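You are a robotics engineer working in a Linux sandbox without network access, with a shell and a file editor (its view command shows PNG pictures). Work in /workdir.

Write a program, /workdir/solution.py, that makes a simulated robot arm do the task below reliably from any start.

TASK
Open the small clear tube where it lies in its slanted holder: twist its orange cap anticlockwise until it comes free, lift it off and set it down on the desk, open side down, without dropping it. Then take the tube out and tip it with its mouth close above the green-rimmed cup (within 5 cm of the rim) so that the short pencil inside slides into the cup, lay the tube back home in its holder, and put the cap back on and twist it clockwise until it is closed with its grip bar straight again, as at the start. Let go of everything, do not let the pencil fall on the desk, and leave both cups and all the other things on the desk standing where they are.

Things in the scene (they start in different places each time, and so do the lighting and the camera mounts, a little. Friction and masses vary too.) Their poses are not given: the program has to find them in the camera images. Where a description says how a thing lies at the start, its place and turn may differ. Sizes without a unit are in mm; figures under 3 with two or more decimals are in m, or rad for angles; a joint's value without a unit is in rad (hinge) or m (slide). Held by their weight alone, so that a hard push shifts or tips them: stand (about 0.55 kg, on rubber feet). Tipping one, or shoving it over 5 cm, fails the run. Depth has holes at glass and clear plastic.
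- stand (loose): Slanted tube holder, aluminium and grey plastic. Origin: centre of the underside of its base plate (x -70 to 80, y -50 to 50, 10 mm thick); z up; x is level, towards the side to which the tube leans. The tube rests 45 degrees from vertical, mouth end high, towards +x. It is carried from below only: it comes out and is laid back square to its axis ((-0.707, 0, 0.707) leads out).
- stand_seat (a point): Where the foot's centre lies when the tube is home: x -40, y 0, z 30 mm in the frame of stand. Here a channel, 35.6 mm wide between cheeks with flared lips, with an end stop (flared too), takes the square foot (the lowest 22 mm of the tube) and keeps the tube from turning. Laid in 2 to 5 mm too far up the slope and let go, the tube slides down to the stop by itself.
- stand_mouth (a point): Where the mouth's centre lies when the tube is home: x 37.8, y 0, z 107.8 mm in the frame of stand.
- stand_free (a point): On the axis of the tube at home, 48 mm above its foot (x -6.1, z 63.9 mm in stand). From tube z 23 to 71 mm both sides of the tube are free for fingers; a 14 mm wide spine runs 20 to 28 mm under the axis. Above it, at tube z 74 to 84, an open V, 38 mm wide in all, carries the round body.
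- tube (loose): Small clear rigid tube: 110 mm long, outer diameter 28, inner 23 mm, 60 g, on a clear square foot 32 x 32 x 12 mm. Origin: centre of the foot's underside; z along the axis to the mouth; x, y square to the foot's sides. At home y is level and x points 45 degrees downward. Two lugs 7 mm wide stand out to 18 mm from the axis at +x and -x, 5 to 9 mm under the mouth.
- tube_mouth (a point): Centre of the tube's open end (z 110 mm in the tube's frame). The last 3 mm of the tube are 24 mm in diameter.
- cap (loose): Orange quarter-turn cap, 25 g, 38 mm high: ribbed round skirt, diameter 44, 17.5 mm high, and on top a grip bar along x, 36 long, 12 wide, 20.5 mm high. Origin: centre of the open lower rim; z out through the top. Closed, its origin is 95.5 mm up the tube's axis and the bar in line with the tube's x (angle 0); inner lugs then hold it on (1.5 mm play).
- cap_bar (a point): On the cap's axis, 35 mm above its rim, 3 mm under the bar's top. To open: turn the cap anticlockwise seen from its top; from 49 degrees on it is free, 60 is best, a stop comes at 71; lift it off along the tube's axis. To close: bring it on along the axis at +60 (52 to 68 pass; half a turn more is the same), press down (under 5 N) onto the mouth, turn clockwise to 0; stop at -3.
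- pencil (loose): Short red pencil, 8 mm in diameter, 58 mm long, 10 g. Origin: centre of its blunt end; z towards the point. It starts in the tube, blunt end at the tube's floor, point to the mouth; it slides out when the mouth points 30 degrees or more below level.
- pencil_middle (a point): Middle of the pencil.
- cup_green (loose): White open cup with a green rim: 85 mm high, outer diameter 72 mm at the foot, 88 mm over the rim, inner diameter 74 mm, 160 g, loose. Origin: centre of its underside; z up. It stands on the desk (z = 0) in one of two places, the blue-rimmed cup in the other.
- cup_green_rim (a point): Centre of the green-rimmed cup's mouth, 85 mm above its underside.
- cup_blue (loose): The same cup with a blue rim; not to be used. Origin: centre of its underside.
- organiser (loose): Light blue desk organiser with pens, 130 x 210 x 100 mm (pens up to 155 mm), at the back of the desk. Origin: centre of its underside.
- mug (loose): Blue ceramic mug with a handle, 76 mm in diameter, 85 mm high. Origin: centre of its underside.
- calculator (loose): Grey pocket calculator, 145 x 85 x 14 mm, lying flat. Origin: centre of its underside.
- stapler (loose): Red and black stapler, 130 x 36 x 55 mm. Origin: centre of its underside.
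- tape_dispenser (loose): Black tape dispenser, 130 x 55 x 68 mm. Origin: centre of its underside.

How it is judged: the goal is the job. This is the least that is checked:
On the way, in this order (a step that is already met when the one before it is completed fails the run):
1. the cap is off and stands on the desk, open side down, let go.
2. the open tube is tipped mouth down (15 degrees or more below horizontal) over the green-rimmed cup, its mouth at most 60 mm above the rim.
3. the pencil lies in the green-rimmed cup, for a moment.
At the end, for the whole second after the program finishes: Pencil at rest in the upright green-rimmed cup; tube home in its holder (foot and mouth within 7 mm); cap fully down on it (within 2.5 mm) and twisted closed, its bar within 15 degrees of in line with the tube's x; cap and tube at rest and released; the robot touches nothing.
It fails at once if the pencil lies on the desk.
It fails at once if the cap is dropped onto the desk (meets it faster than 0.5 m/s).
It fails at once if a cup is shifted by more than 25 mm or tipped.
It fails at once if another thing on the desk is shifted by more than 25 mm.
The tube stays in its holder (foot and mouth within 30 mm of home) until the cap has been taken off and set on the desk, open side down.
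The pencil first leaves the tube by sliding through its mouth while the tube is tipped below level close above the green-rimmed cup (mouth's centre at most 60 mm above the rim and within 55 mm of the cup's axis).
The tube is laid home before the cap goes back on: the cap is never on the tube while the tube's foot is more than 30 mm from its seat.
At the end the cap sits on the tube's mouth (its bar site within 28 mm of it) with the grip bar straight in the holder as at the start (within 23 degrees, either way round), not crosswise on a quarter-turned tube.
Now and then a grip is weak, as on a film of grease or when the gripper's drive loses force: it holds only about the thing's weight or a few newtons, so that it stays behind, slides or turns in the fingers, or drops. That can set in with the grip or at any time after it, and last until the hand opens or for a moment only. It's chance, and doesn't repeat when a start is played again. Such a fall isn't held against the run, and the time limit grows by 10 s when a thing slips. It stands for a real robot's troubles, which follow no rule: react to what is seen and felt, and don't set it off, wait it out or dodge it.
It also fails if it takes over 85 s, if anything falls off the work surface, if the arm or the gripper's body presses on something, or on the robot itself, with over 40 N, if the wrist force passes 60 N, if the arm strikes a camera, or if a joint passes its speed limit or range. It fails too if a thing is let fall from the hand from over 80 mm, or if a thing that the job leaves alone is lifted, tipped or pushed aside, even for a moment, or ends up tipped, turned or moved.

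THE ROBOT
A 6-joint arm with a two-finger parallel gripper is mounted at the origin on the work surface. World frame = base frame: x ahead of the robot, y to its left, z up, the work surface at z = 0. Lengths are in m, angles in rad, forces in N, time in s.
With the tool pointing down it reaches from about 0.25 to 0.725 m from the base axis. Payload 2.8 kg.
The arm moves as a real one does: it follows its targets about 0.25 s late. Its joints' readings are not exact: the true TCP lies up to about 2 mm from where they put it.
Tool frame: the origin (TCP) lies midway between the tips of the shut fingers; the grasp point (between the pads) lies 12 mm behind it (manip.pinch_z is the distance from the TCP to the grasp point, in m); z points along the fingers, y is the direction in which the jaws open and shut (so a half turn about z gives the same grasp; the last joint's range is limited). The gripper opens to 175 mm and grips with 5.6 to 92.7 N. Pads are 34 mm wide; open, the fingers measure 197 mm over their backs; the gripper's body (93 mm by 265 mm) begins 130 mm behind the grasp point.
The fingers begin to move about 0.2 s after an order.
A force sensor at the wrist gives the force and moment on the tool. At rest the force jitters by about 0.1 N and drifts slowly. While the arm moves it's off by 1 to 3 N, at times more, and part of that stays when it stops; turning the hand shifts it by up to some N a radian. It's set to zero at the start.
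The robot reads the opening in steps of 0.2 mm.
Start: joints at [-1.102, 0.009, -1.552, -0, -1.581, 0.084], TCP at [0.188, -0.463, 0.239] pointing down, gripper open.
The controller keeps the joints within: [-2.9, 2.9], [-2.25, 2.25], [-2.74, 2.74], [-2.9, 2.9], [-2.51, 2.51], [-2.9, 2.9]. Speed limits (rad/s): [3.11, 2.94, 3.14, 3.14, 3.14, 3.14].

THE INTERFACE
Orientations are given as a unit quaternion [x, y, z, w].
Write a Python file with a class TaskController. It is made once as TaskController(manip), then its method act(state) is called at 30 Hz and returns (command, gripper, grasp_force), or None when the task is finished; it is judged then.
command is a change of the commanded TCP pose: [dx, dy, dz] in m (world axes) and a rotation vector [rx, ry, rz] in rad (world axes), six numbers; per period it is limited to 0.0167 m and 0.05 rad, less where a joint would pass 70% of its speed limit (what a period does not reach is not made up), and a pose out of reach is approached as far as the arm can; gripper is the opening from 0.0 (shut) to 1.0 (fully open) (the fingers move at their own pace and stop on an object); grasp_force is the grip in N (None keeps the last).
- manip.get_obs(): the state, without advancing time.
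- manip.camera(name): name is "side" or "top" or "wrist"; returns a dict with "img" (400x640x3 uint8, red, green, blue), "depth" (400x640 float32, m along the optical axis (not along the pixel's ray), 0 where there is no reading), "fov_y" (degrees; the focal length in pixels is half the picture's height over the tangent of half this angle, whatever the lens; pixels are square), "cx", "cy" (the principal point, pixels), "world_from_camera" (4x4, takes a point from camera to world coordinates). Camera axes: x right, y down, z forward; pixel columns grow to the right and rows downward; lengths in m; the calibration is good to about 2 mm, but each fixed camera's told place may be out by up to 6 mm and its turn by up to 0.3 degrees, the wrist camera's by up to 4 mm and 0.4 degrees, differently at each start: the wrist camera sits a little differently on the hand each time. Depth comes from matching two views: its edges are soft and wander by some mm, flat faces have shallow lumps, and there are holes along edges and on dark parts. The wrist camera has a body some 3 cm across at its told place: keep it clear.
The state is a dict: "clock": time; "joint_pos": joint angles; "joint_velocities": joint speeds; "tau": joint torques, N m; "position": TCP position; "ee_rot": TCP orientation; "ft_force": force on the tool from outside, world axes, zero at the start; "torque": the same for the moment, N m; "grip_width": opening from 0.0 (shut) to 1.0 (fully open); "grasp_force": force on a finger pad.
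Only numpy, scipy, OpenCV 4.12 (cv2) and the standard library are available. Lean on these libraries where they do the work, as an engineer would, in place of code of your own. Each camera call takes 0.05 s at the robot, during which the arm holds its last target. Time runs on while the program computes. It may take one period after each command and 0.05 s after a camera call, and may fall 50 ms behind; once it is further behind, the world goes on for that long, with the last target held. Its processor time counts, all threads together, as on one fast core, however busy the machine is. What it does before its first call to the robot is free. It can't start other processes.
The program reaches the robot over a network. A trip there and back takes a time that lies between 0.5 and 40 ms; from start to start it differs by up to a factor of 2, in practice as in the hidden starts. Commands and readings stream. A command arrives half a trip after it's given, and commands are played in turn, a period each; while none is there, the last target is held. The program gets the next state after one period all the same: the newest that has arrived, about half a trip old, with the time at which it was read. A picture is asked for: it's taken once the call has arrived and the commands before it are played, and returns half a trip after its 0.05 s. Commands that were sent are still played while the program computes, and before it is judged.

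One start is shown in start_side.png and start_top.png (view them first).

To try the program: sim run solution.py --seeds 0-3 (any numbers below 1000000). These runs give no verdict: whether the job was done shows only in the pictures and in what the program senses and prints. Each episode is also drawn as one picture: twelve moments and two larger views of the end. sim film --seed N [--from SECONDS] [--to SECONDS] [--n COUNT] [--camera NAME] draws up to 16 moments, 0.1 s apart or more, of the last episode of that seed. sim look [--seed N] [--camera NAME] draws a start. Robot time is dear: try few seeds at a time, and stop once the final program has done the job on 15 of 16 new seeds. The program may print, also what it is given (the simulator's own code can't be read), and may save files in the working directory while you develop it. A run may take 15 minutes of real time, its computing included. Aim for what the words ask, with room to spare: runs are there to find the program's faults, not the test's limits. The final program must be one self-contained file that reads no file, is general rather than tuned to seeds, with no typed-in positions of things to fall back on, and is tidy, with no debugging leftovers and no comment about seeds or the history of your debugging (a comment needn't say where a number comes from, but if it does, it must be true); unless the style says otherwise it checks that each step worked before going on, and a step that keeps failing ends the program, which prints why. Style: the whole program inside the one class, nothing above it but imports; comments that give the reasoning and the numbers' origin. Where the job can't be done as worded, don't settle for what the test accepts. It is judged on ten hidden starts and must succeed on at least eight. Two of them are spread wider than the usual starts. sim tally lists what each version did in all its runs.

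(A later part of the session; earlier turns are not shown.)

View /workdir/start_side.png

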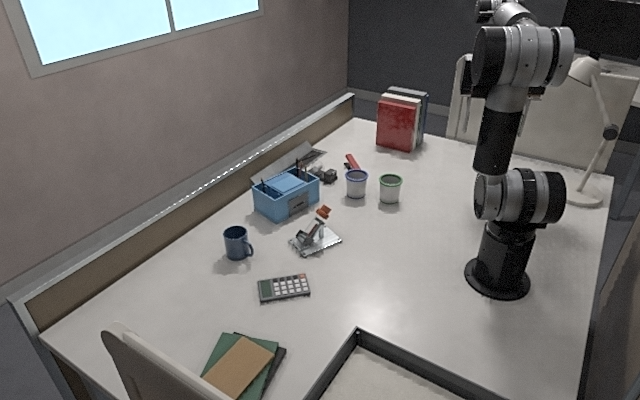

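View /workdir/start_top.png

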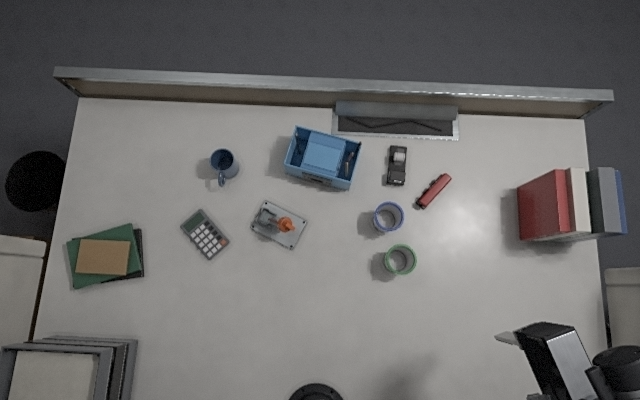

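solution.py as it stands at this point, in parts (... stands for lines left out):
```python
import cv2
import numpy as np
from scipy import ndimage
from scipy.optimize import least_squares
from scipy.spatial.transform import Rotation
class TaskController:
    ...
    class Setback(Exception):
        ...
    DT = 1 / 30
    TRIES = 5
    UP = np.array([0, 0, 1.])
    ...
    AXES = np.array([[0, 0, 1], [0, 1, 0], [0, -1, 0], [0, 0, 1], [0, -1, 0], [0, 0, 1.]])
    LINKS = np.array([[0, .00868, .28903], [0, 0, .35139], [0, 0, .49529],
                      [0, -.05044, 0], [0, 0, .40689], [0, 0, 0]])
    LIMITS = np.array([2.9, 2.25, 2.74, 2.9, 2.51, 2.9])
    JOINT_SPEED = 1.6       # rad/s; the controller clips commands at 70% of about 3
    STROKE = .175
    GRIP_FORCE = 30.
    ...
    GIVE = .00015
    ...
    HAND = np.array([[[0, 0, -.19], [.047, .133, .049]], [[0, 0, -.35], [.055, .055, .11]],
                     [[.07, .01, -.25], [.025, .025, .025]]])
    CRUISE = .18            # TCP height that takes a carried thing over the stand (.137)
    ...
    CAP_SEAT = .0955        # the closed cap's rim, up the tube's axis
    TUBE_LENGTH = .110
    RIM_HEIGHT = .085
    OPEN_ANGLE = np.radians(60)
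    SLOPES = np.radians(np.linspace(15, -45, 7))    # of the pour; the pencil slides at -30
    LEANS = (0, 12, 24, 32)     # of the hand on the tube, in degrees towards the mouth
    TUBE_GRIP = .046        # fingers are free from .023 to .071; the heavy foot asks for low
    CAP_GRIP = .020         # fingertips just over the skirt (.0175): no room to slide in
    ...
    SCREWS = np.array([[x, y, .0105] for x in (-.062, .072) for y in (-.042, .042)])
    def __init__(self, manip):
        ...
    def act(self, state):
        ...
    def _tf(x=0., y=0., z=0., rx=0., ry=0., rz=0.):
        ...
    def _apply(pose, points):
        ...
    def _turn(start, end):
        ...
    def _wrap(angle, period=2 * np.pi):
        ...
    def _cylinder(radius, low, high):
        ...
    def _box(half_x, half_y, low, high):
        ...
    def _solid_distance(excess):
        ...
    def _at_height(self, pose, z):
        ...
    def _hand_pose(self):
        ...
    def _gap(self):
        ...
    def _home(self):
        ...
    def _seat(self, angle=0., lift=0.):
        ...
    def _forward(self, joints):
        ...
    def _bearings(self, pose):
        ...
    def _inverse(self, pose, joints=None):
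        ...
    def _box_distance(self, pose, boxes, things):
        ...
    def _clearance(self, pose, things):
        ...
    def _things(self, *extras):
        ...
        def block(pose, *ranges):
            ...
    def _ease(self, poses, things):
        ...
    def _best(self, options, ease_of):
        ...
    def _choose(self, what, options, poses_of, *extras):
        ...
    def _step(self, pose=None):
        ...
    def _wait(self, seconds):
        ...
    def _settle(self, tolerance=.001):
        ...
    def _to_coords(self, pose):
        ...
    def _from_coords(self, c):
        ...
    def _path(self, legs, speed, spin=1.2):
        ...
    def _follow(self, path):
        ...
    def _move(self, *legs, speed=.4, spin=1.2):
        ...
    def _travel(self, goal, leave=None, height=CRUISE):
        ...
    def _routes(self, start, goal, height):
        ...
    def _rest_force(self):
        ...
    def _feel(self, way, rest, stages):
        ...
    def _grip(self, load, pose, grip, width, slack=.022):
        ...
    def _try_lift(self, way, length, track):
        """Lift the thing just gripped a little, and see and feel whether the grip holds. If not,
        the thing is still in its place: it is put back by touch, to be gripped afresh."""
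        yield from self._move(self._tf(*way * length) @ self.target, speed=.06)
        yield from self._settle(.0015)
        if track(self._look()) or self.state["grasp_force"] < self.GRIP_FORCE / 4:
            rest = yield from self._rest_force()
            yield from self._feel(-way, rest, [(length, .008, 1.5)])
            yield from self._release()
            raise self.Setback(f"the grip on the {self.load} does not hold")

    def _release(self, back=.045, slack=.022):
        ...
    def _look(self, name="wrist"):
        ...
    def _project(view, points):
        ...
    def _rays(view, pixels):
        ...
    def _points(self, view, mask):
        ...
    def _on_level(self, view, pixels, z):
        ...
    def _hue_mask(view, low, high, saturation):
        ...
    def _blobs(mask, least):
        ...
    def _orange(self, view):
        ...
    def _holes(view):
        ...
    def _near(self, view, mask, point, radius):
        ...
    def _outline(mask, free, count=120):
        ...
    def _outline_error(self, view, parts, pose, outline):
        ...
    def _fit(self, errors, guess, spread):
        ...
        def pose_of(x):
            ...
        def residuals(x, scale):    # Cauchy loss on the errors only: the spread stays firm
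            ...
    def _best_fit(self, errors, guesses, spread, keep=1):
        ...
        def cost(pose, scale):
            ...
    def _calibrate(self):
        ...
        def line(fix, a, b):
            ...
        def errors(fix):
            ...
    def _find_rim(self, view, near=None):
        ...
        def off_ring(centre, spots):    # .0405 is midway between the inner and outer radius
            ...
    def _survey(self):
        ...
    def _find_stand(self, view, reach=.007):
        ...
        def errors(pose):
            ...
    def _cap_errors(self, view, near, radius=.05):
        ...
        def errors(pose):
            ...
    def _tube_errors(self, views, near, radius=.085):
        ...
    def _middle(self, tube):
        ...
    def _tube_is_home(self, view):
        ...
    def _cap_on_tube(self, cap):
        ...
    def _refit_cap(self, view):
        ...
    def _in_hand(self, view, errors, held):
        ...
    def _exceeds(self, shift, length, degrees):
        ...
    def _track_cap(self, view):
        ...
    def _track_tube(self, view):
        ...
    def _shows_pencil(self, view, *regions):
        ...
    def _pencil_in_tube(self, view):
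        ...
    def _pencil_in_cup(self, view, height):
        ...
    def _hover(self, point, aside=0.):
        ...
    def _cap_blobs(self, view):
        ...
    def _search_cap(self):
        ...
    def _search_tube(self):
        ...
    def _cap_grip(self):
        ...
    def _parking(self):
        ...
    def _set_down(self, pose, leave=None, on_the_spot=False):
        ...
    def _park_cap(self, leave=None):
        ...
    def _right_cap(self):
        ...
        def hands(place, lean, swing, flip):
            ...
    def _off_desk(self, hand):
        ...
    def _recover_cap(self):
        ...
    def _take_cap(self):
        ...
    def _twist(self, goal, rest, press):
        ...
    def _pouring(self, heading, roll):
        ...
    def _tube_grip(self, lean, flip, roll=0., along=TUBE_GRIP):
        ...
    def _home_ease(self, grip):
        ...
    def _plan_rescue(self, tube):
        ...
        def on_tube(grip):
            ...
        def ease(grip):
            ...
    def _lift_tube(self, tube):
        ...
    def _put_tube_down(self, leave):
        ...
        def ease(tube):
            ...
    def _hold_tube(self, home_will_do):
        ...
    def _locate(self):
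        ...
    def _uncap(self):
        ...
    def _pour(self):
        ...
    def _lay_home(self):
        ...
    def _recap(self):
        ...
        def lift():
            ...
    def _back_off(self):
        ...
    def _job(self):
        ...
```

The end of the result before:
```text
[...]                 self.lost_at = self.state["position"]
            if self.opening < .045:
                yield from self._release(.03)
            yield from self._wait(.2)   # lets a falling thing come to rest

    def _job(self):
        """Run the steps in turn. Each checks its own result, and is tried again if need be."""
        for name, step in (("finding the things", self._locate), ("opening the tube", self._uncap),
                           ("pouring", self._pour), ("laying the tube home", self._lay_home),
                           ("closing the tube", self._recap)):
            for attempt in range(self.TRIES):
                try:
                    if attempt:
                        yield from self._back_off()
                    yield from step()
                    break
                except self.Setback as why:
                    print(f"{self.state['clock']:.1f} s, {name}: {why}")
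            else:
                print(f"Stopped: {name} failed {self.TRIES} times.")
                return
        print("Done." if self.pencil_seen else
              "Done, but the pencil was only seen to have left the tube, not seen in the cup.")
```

```bash
cd /workdir && python3 - <<'E'
exec(open('ed.py').read())
rep("[(length, .008, 1.5)]","[(length, .004, 1.2)]")
save()
E
time sim run solution.py --seeds 100-103
```

```text
seed 100: ran (48.99 s)
  peaks (forces smoothed over 0.04 s; joint_speed as a share of its limit): {'wrist_N': 7.68, 'joint_speed': 0.52}
  printed:
    Done.
seed 101: ran (51.04 s)
  peaks (forces smoothed over 0.04 s; joint_speed as a share of its limit): {'wrist_N': 6.76, 'joint_speed': 0.52}
  printed:
    Done.
seed 102: ran (50.0 s)
  peaks (forces smoothed over 0.04 s; joint_speed as a share of its limit): {'wrist_N': 8.27, 'joint_speed': 0.52}
  printed:
    Done.
seed 103: ran (55.0 s, 0.07 s of it while the program computed)
  peaks (forces smoothed over 0.04 s; joint_speed as a share of its limit): {'wrist_N': 8.28, 'joint_speed': 0.52}
  printed:
    Done.
seed 100 drawn, picture: /workdir/pics/film_45_100.png
seed 101 drawn, picture: /workdir/pics/film_45_101.png
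seed 102 drawn, picture: /workdir/pics/film_45_102.png
seed 103 drawn, picture: /workdir/pics/film_45_103.png
4 run

real	3m35.109s
user	0m0.093s
sys	0m0.035s
```

View /workdir/pics/film_45_100.png

View /workdir/pics/film_45_103.png

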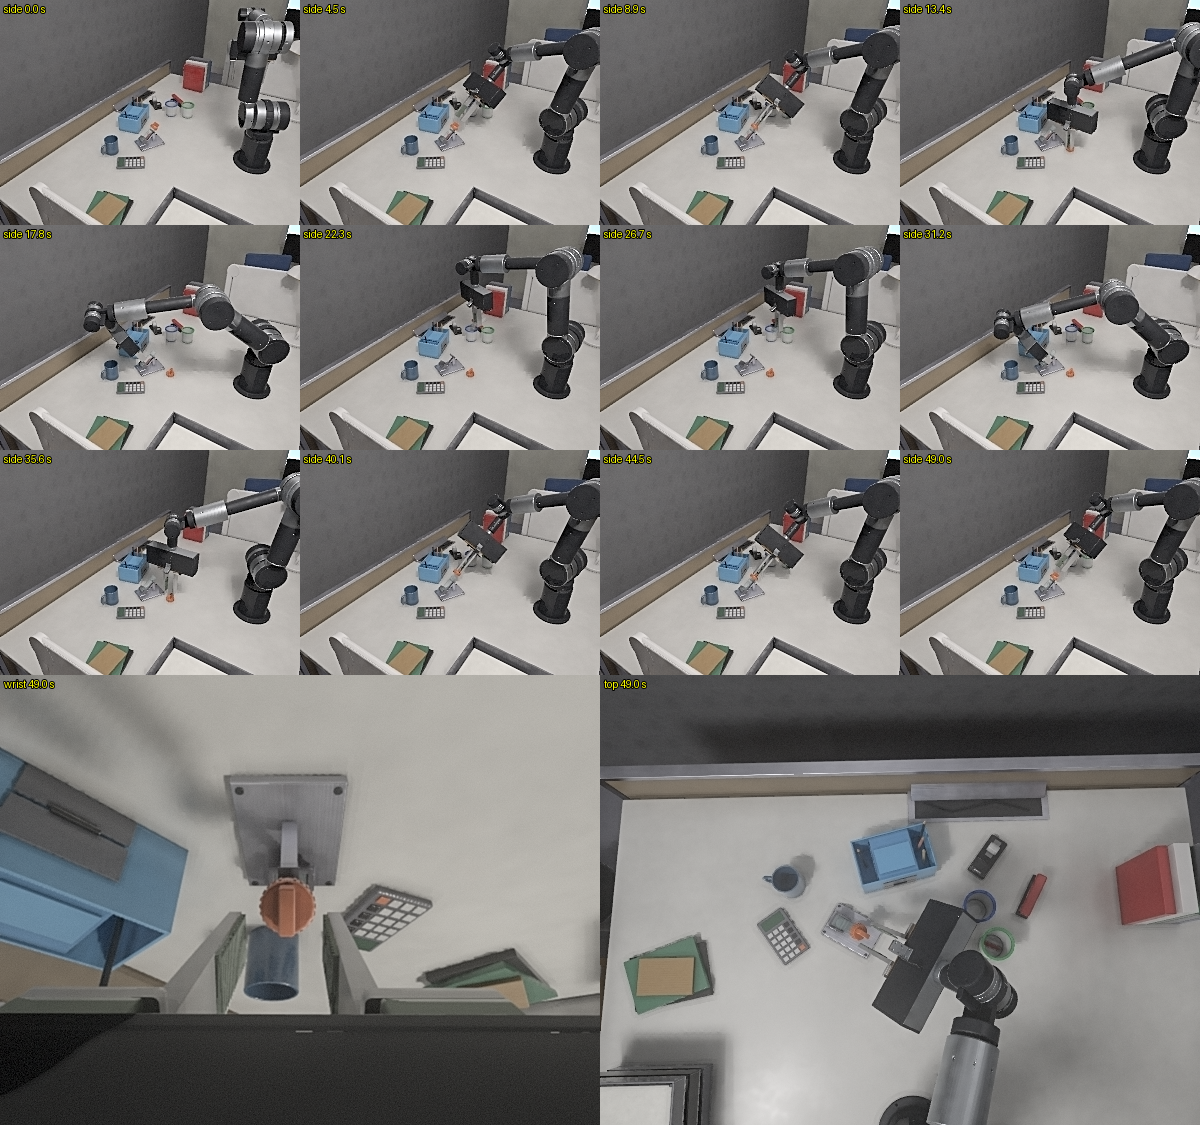

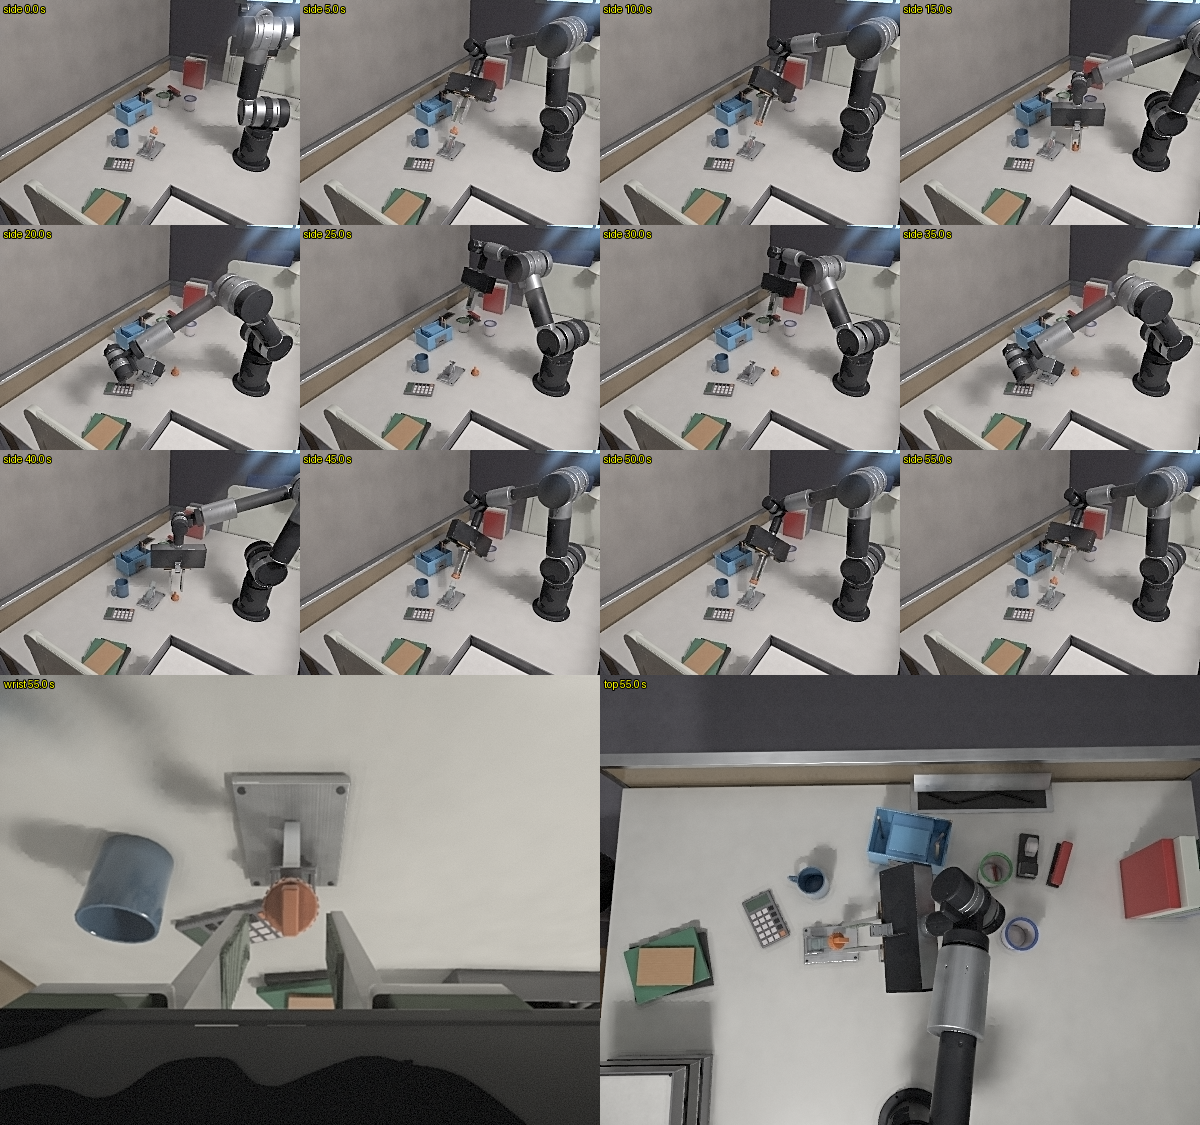

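```bash
cd /workdir && sim run solution.py --seeds 104-107
```

```text
seed 104: ran (50.63 s)
  peaks (forces smoothed over 0.04 s; joint_speed as a share of its limit): {'wrist_N': 9.67, 'joint_speed': 0.52}
  printed:
    Done.
seed 105: ran (51.61 s, 0.05 s of it while the program computed)
  peaks (forces smoothed over 0.04 s; joint_speed as a share of its limit): {'wrist_N': 8.84, 'joint_speed': 0.51}
  printed:
    Done, but the pencil was only seen to have left the tube, not seen in the cup.
seed 106: ran (50.2 s)
  peaks (forces smoothed over 0.04 s; joint_speed as a share of its limit): {'wrist_N': 8.42, 'joint_speed': 0.51}
  printed:
    Done.
seed 107: ran (50.39 s)
  peaks (forces smoothed over 0.04 s; joint_speed as a share of its limit): {'wrist_N': 10.03, 'joint_speed': 0.51}
  printed:
    Done.
seed 104 drawn, picture: /workdir/pics/film_49_104.png
seed 105 drawn, picture: /workdir/pics/film_49_105.png
seed 106 drawn, picture: /workdir/pics/film_49_106.png
seed 107 drawn, picture: /workdir/pics/film_49_107.png
4 run
```

View /workdir/pics/film_49_105.png

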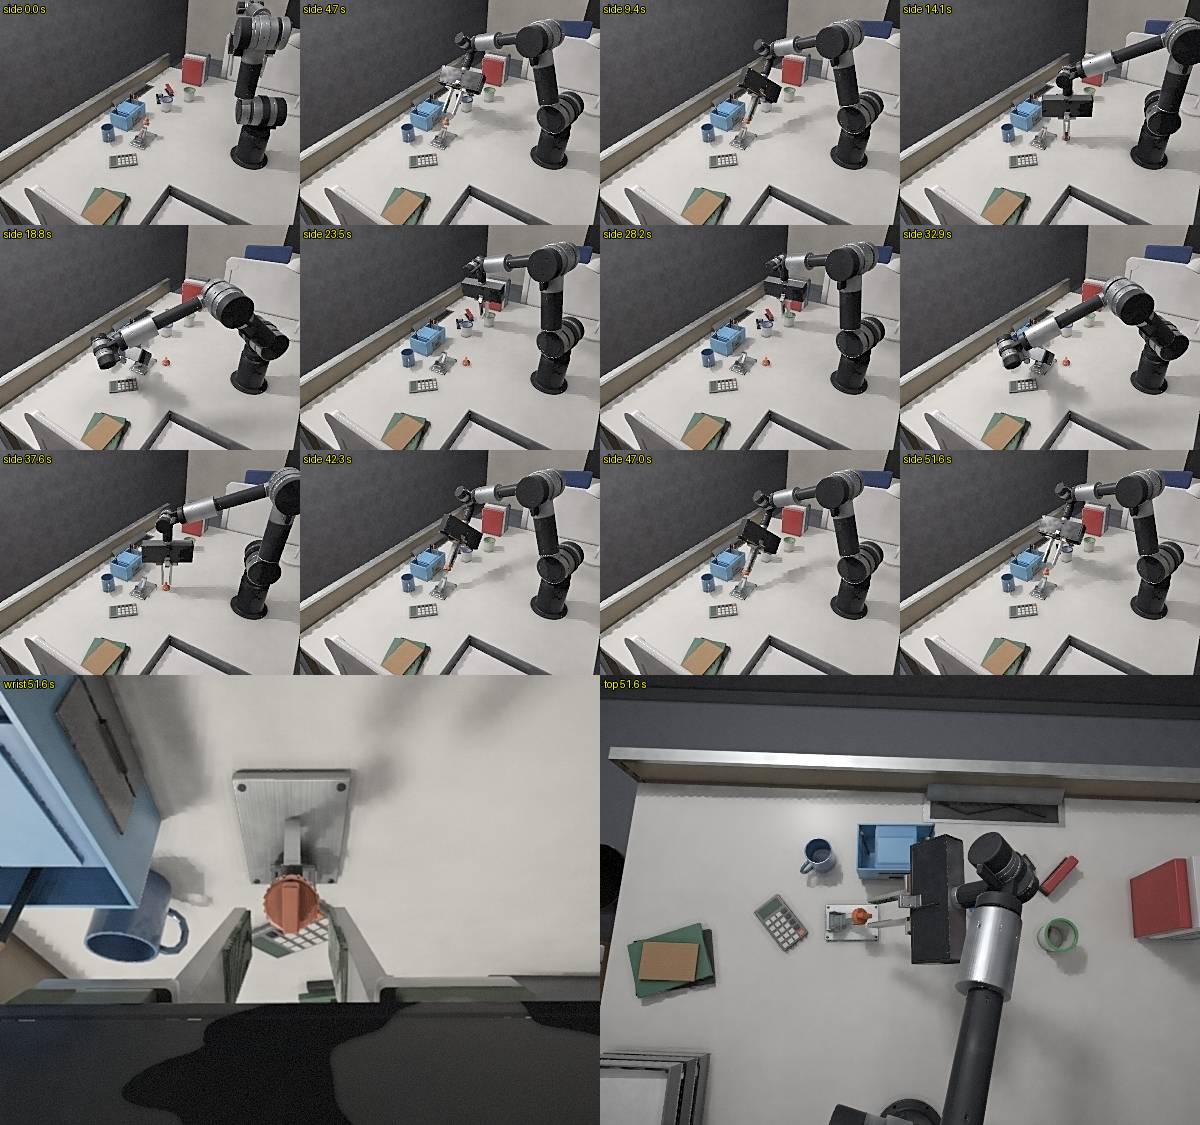

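```bash
cd /workdir && sim film --seed 105 --from 24 --to 30 --n 12 --camera wrist
```

```text
picture: /workdir/pics/part_11_105.png
```

View /workdir/pics/part_11_105.png

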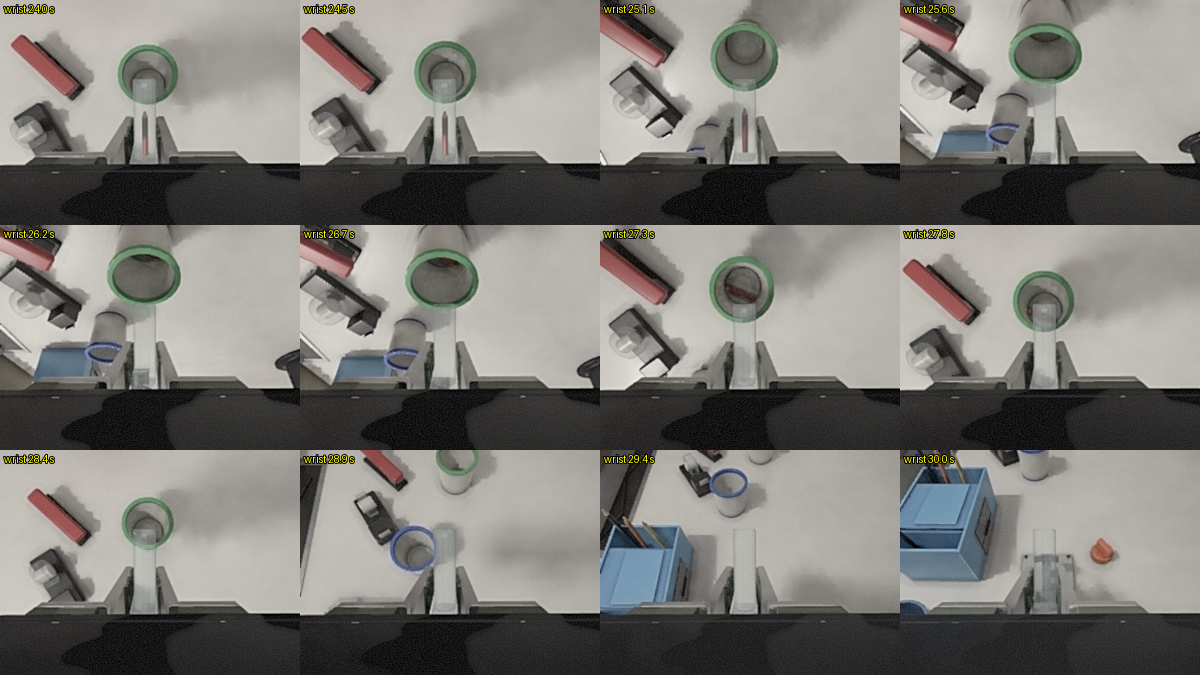

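```bash
cd /workdir && sim run solution.py --seeds 108-111
```

```text
seed 108: ran (49.42 s, 0.06 s of it while the program computed)
  peaks (forces smoothed over 0.04 s; joint_speed as a share of its limit): {'wrist_N': 11.63, 'joint_speed': 0.52}
  printed:
    Done.
seed 109: ran (49.61 s, 0.11 s of it while the program computed)
  peaks (forces smoothed over 0.04 s; joint_speed as a share of its limit): {'wrist_N': 6.39, 'joint_speed': 0.52}
  printed:
    Done.
seed 110: ran (49.53 s)
  peaks (forces smoothed over 0.04 s; joint_speed as a share of its limit): {'wrist_N': 6.84, 'joint_speed': 0.5}
  printed:
    Done.
seed 111: ran (49.7 s)
  peaks (forces smoothed over 0.04 s; joint_speed as a share of its limit): {'wrist_N': 9.23, 'joint_speed': 0.52}
  printed:
    Done.
seed 108 drawn, picture: /workdir/pics/film_53_108.png
seed 109 drawn, picture: /workdir/pics/film_53_109.png
seed 110 drawn, picture: /workdir/pics/film_53_110.png
seed 111 drawn, picture: /workdir/pics/film_53_111.png
4 run
```

```bash
cd /workdir && sim run solution.py --seeds 112-115; sim tally | tail -4
```

```text
seed 112: ran (50.63 s)
  peaks (forces smoothed over 0.04 s; joint_speed as a share of its limit): {'wrist_N': 9.7, 'joint_speed': 0.53}
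  printed:
    Done.
seed 113: ran (49.23 s)
  peaks (forces smoothed over 0.04 s; joint_speed as a share of its limit): {'wrist_N': 9.74, 'joint_speed': 0.52}
  printed:
    Done.
seed 114: ran (49.22 s, 0.05 s of it while the program computed)
  peaks (forces smoothed over 0.04 s; joint_speed as a share of its limit): {'wrist_N': 8.14, 'joint_speed': 0.5}
  printed:
    Done.
seed 115: ran (54.86 s, 0.15 s of it while the program computed)
  peaks (forces smoothed over 0.04 s; joint_speed as a share of its limit): {'wrist_N': 6.92, 'joint_speed': 0.52}
  printed:
    Done.
seed 112 drawn, picture: /workdir/pics/film_57_112.png
seed 113 drawn, picture: /workdir/pics/film_57_113.png
seed 114 drawn, picture: /workdir/pics/film_57_114.png
seed 115 drawn, picture: /workdir/pics/film_57_115.png
4 run
version 22, dev_18.py: 1 runs, on seeds 18; peak wrist force 33 N, highest fall 40 mm, largest shift of a thing to be left alone 0 mm
version 23, dev_14.py: 1 runs, on seeds 14; peak wrist force 6 N, highest fall 65 mm, largest shift of a thing to be left alone 0 mm
version 24, dev_20.py: 1 runs, on seeds 20; peak wrist force 9 N, highest fall 77 mm, largest shift of a thing to be left alone 0 mm
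version 25, solution.py as it stands: 16 runs, on seeds 100-115; peak wrist force 12 N, highest fall 72 mm, largest shift of a thing to be left alone 0 mm
```

```bash
cd /workdir && sim tally --help; sim --help; python3 - <<'E'
import cv2,glob,numpy as np
W=[];T=[]
for s in range(100,116):
    im=cv2.imread(glob.glob(f'pics/film_*_{s}.png')[0])
    w=im[675+80:675+330,170:420].copy(); t=im[675+110:675+360,750:1120].copy()
    cv2.putText(w,str(s),(5,20),0,.7,(0,0,255),2)
    W.append(np.hstack([w,t]))
for k in (0,1):
    cv2.imwrite(f'end{k}.png',np.vstack([np.hstack(W[8*k+i:8*k+i+2]) for i in range(0,8,2)]))
E
```

View /workdir/end0.png

View /workdir/end1.png

```text
usage: sim tally [-h] [program]

positional arguments:
  program

options:
  -h, --help  show this help message and exit
usage: sim [-h] {run,look,film,tally} ...

positional arguments:
  {run,look,film,tally}

options:
  -h, --help            show this help message and exit
```

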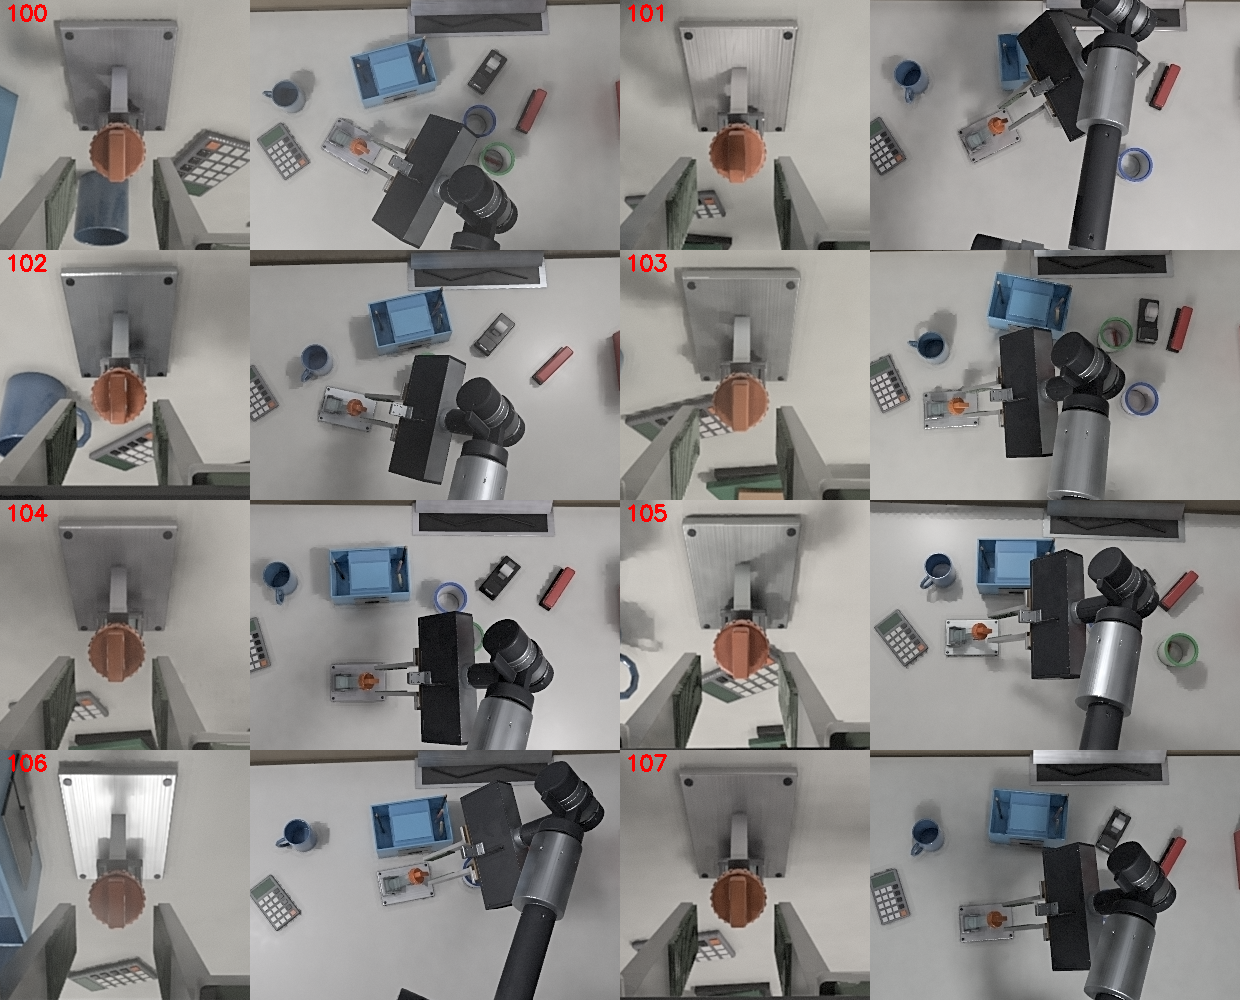

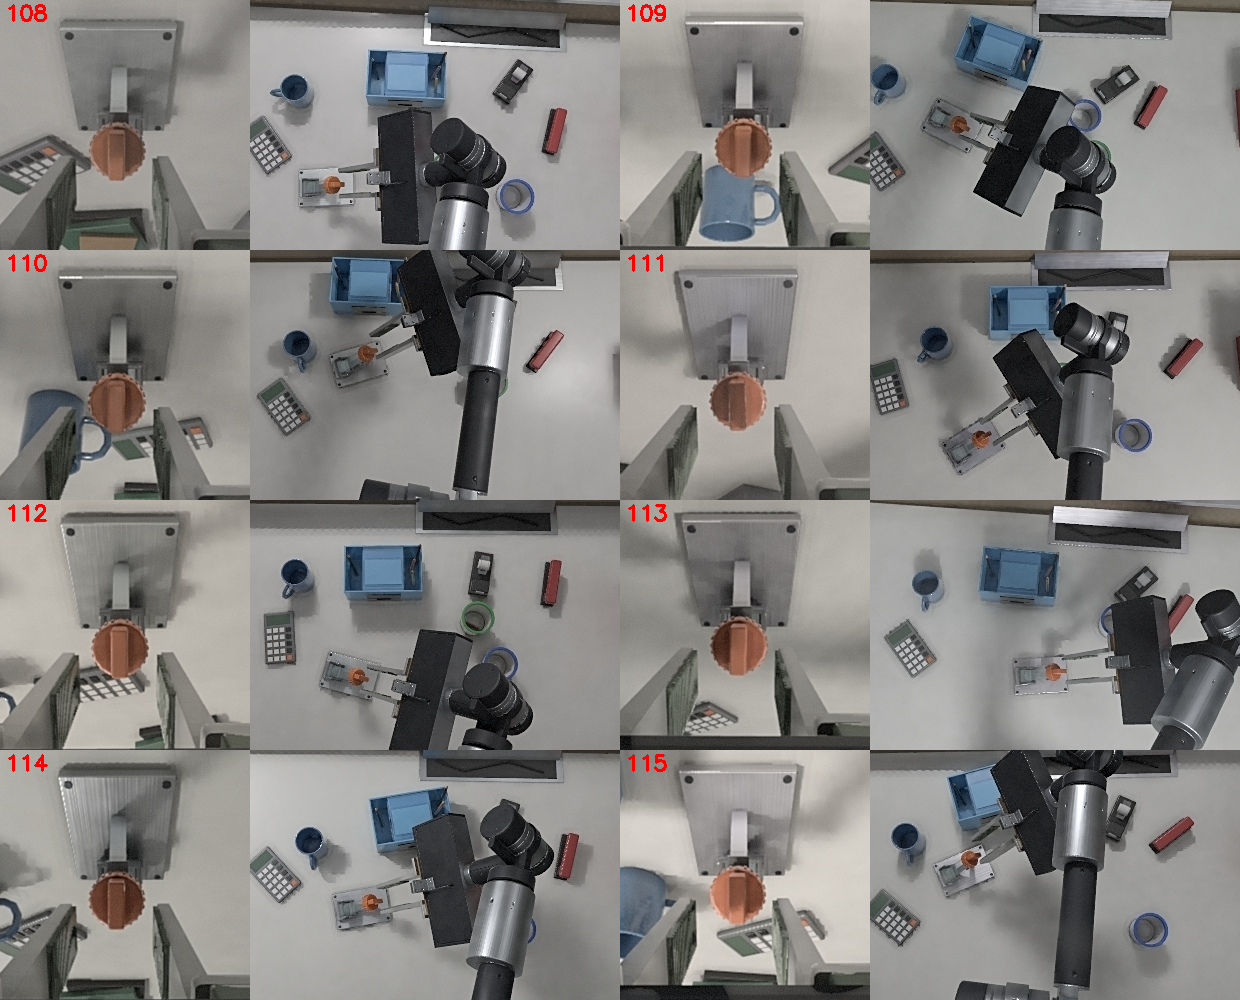

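```bash
cd /workdir && mkdir -p /tmp/devfiles && for f in *; do case $f in solution.py|start_side.png|start_top.png|pics) ;; *) mv "$f" /tmp/devfiles/;; esac; done; ls; ls /tmp/devfiles | tr '\n' ' '; echo; python3 -B -c "
import ast;t=ast.parse(open('solution.py').read());print([type(n).__name__ for n in t.body])"; grep -nEi "seed|debug|open\(|pickle|imwrite" solution.py; grep -n "print(" solution.py; sim tally | tail -1
```

```text
pics
solution.py
start_side.png
start_top.png
a.png a1.png b.png b1.png c.py c2.py d dev.py ed.py end0.png end1.png fault.sh go.sh hook.txt ik.py inj.txt k.py mc.py off.py out_10.txt out_13.txt out_14.txt out_15.txt out_16.txt out_17.txt out_18.txt out_19.txt out_20.txt probe.py probe2.py show.py stop.txt t1.py t10.py t11.py t12.py t13.py t2.py t3.py t4.py t5.py t6.py t7.py t8.py t9.py u.py v.py 
['Import', 'Import', 'ImportFrom', 'ImportFrom', 'ImportFrom', 'ClassDef']
1356:                    print(f"{self.state['clock']:.1f} s, {name}: {why}")
1358:                print(f"Stopped: {name} failed {self.TRIES} times.")
1360:        print("Done." if self.pencil_seen else
version 25, solution.py as it stands: 16 runs, on seeds 100-115; peak wrist force 12 N, highest fall 72 mm, largest shift of a thing to be left alone 0 mm
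```

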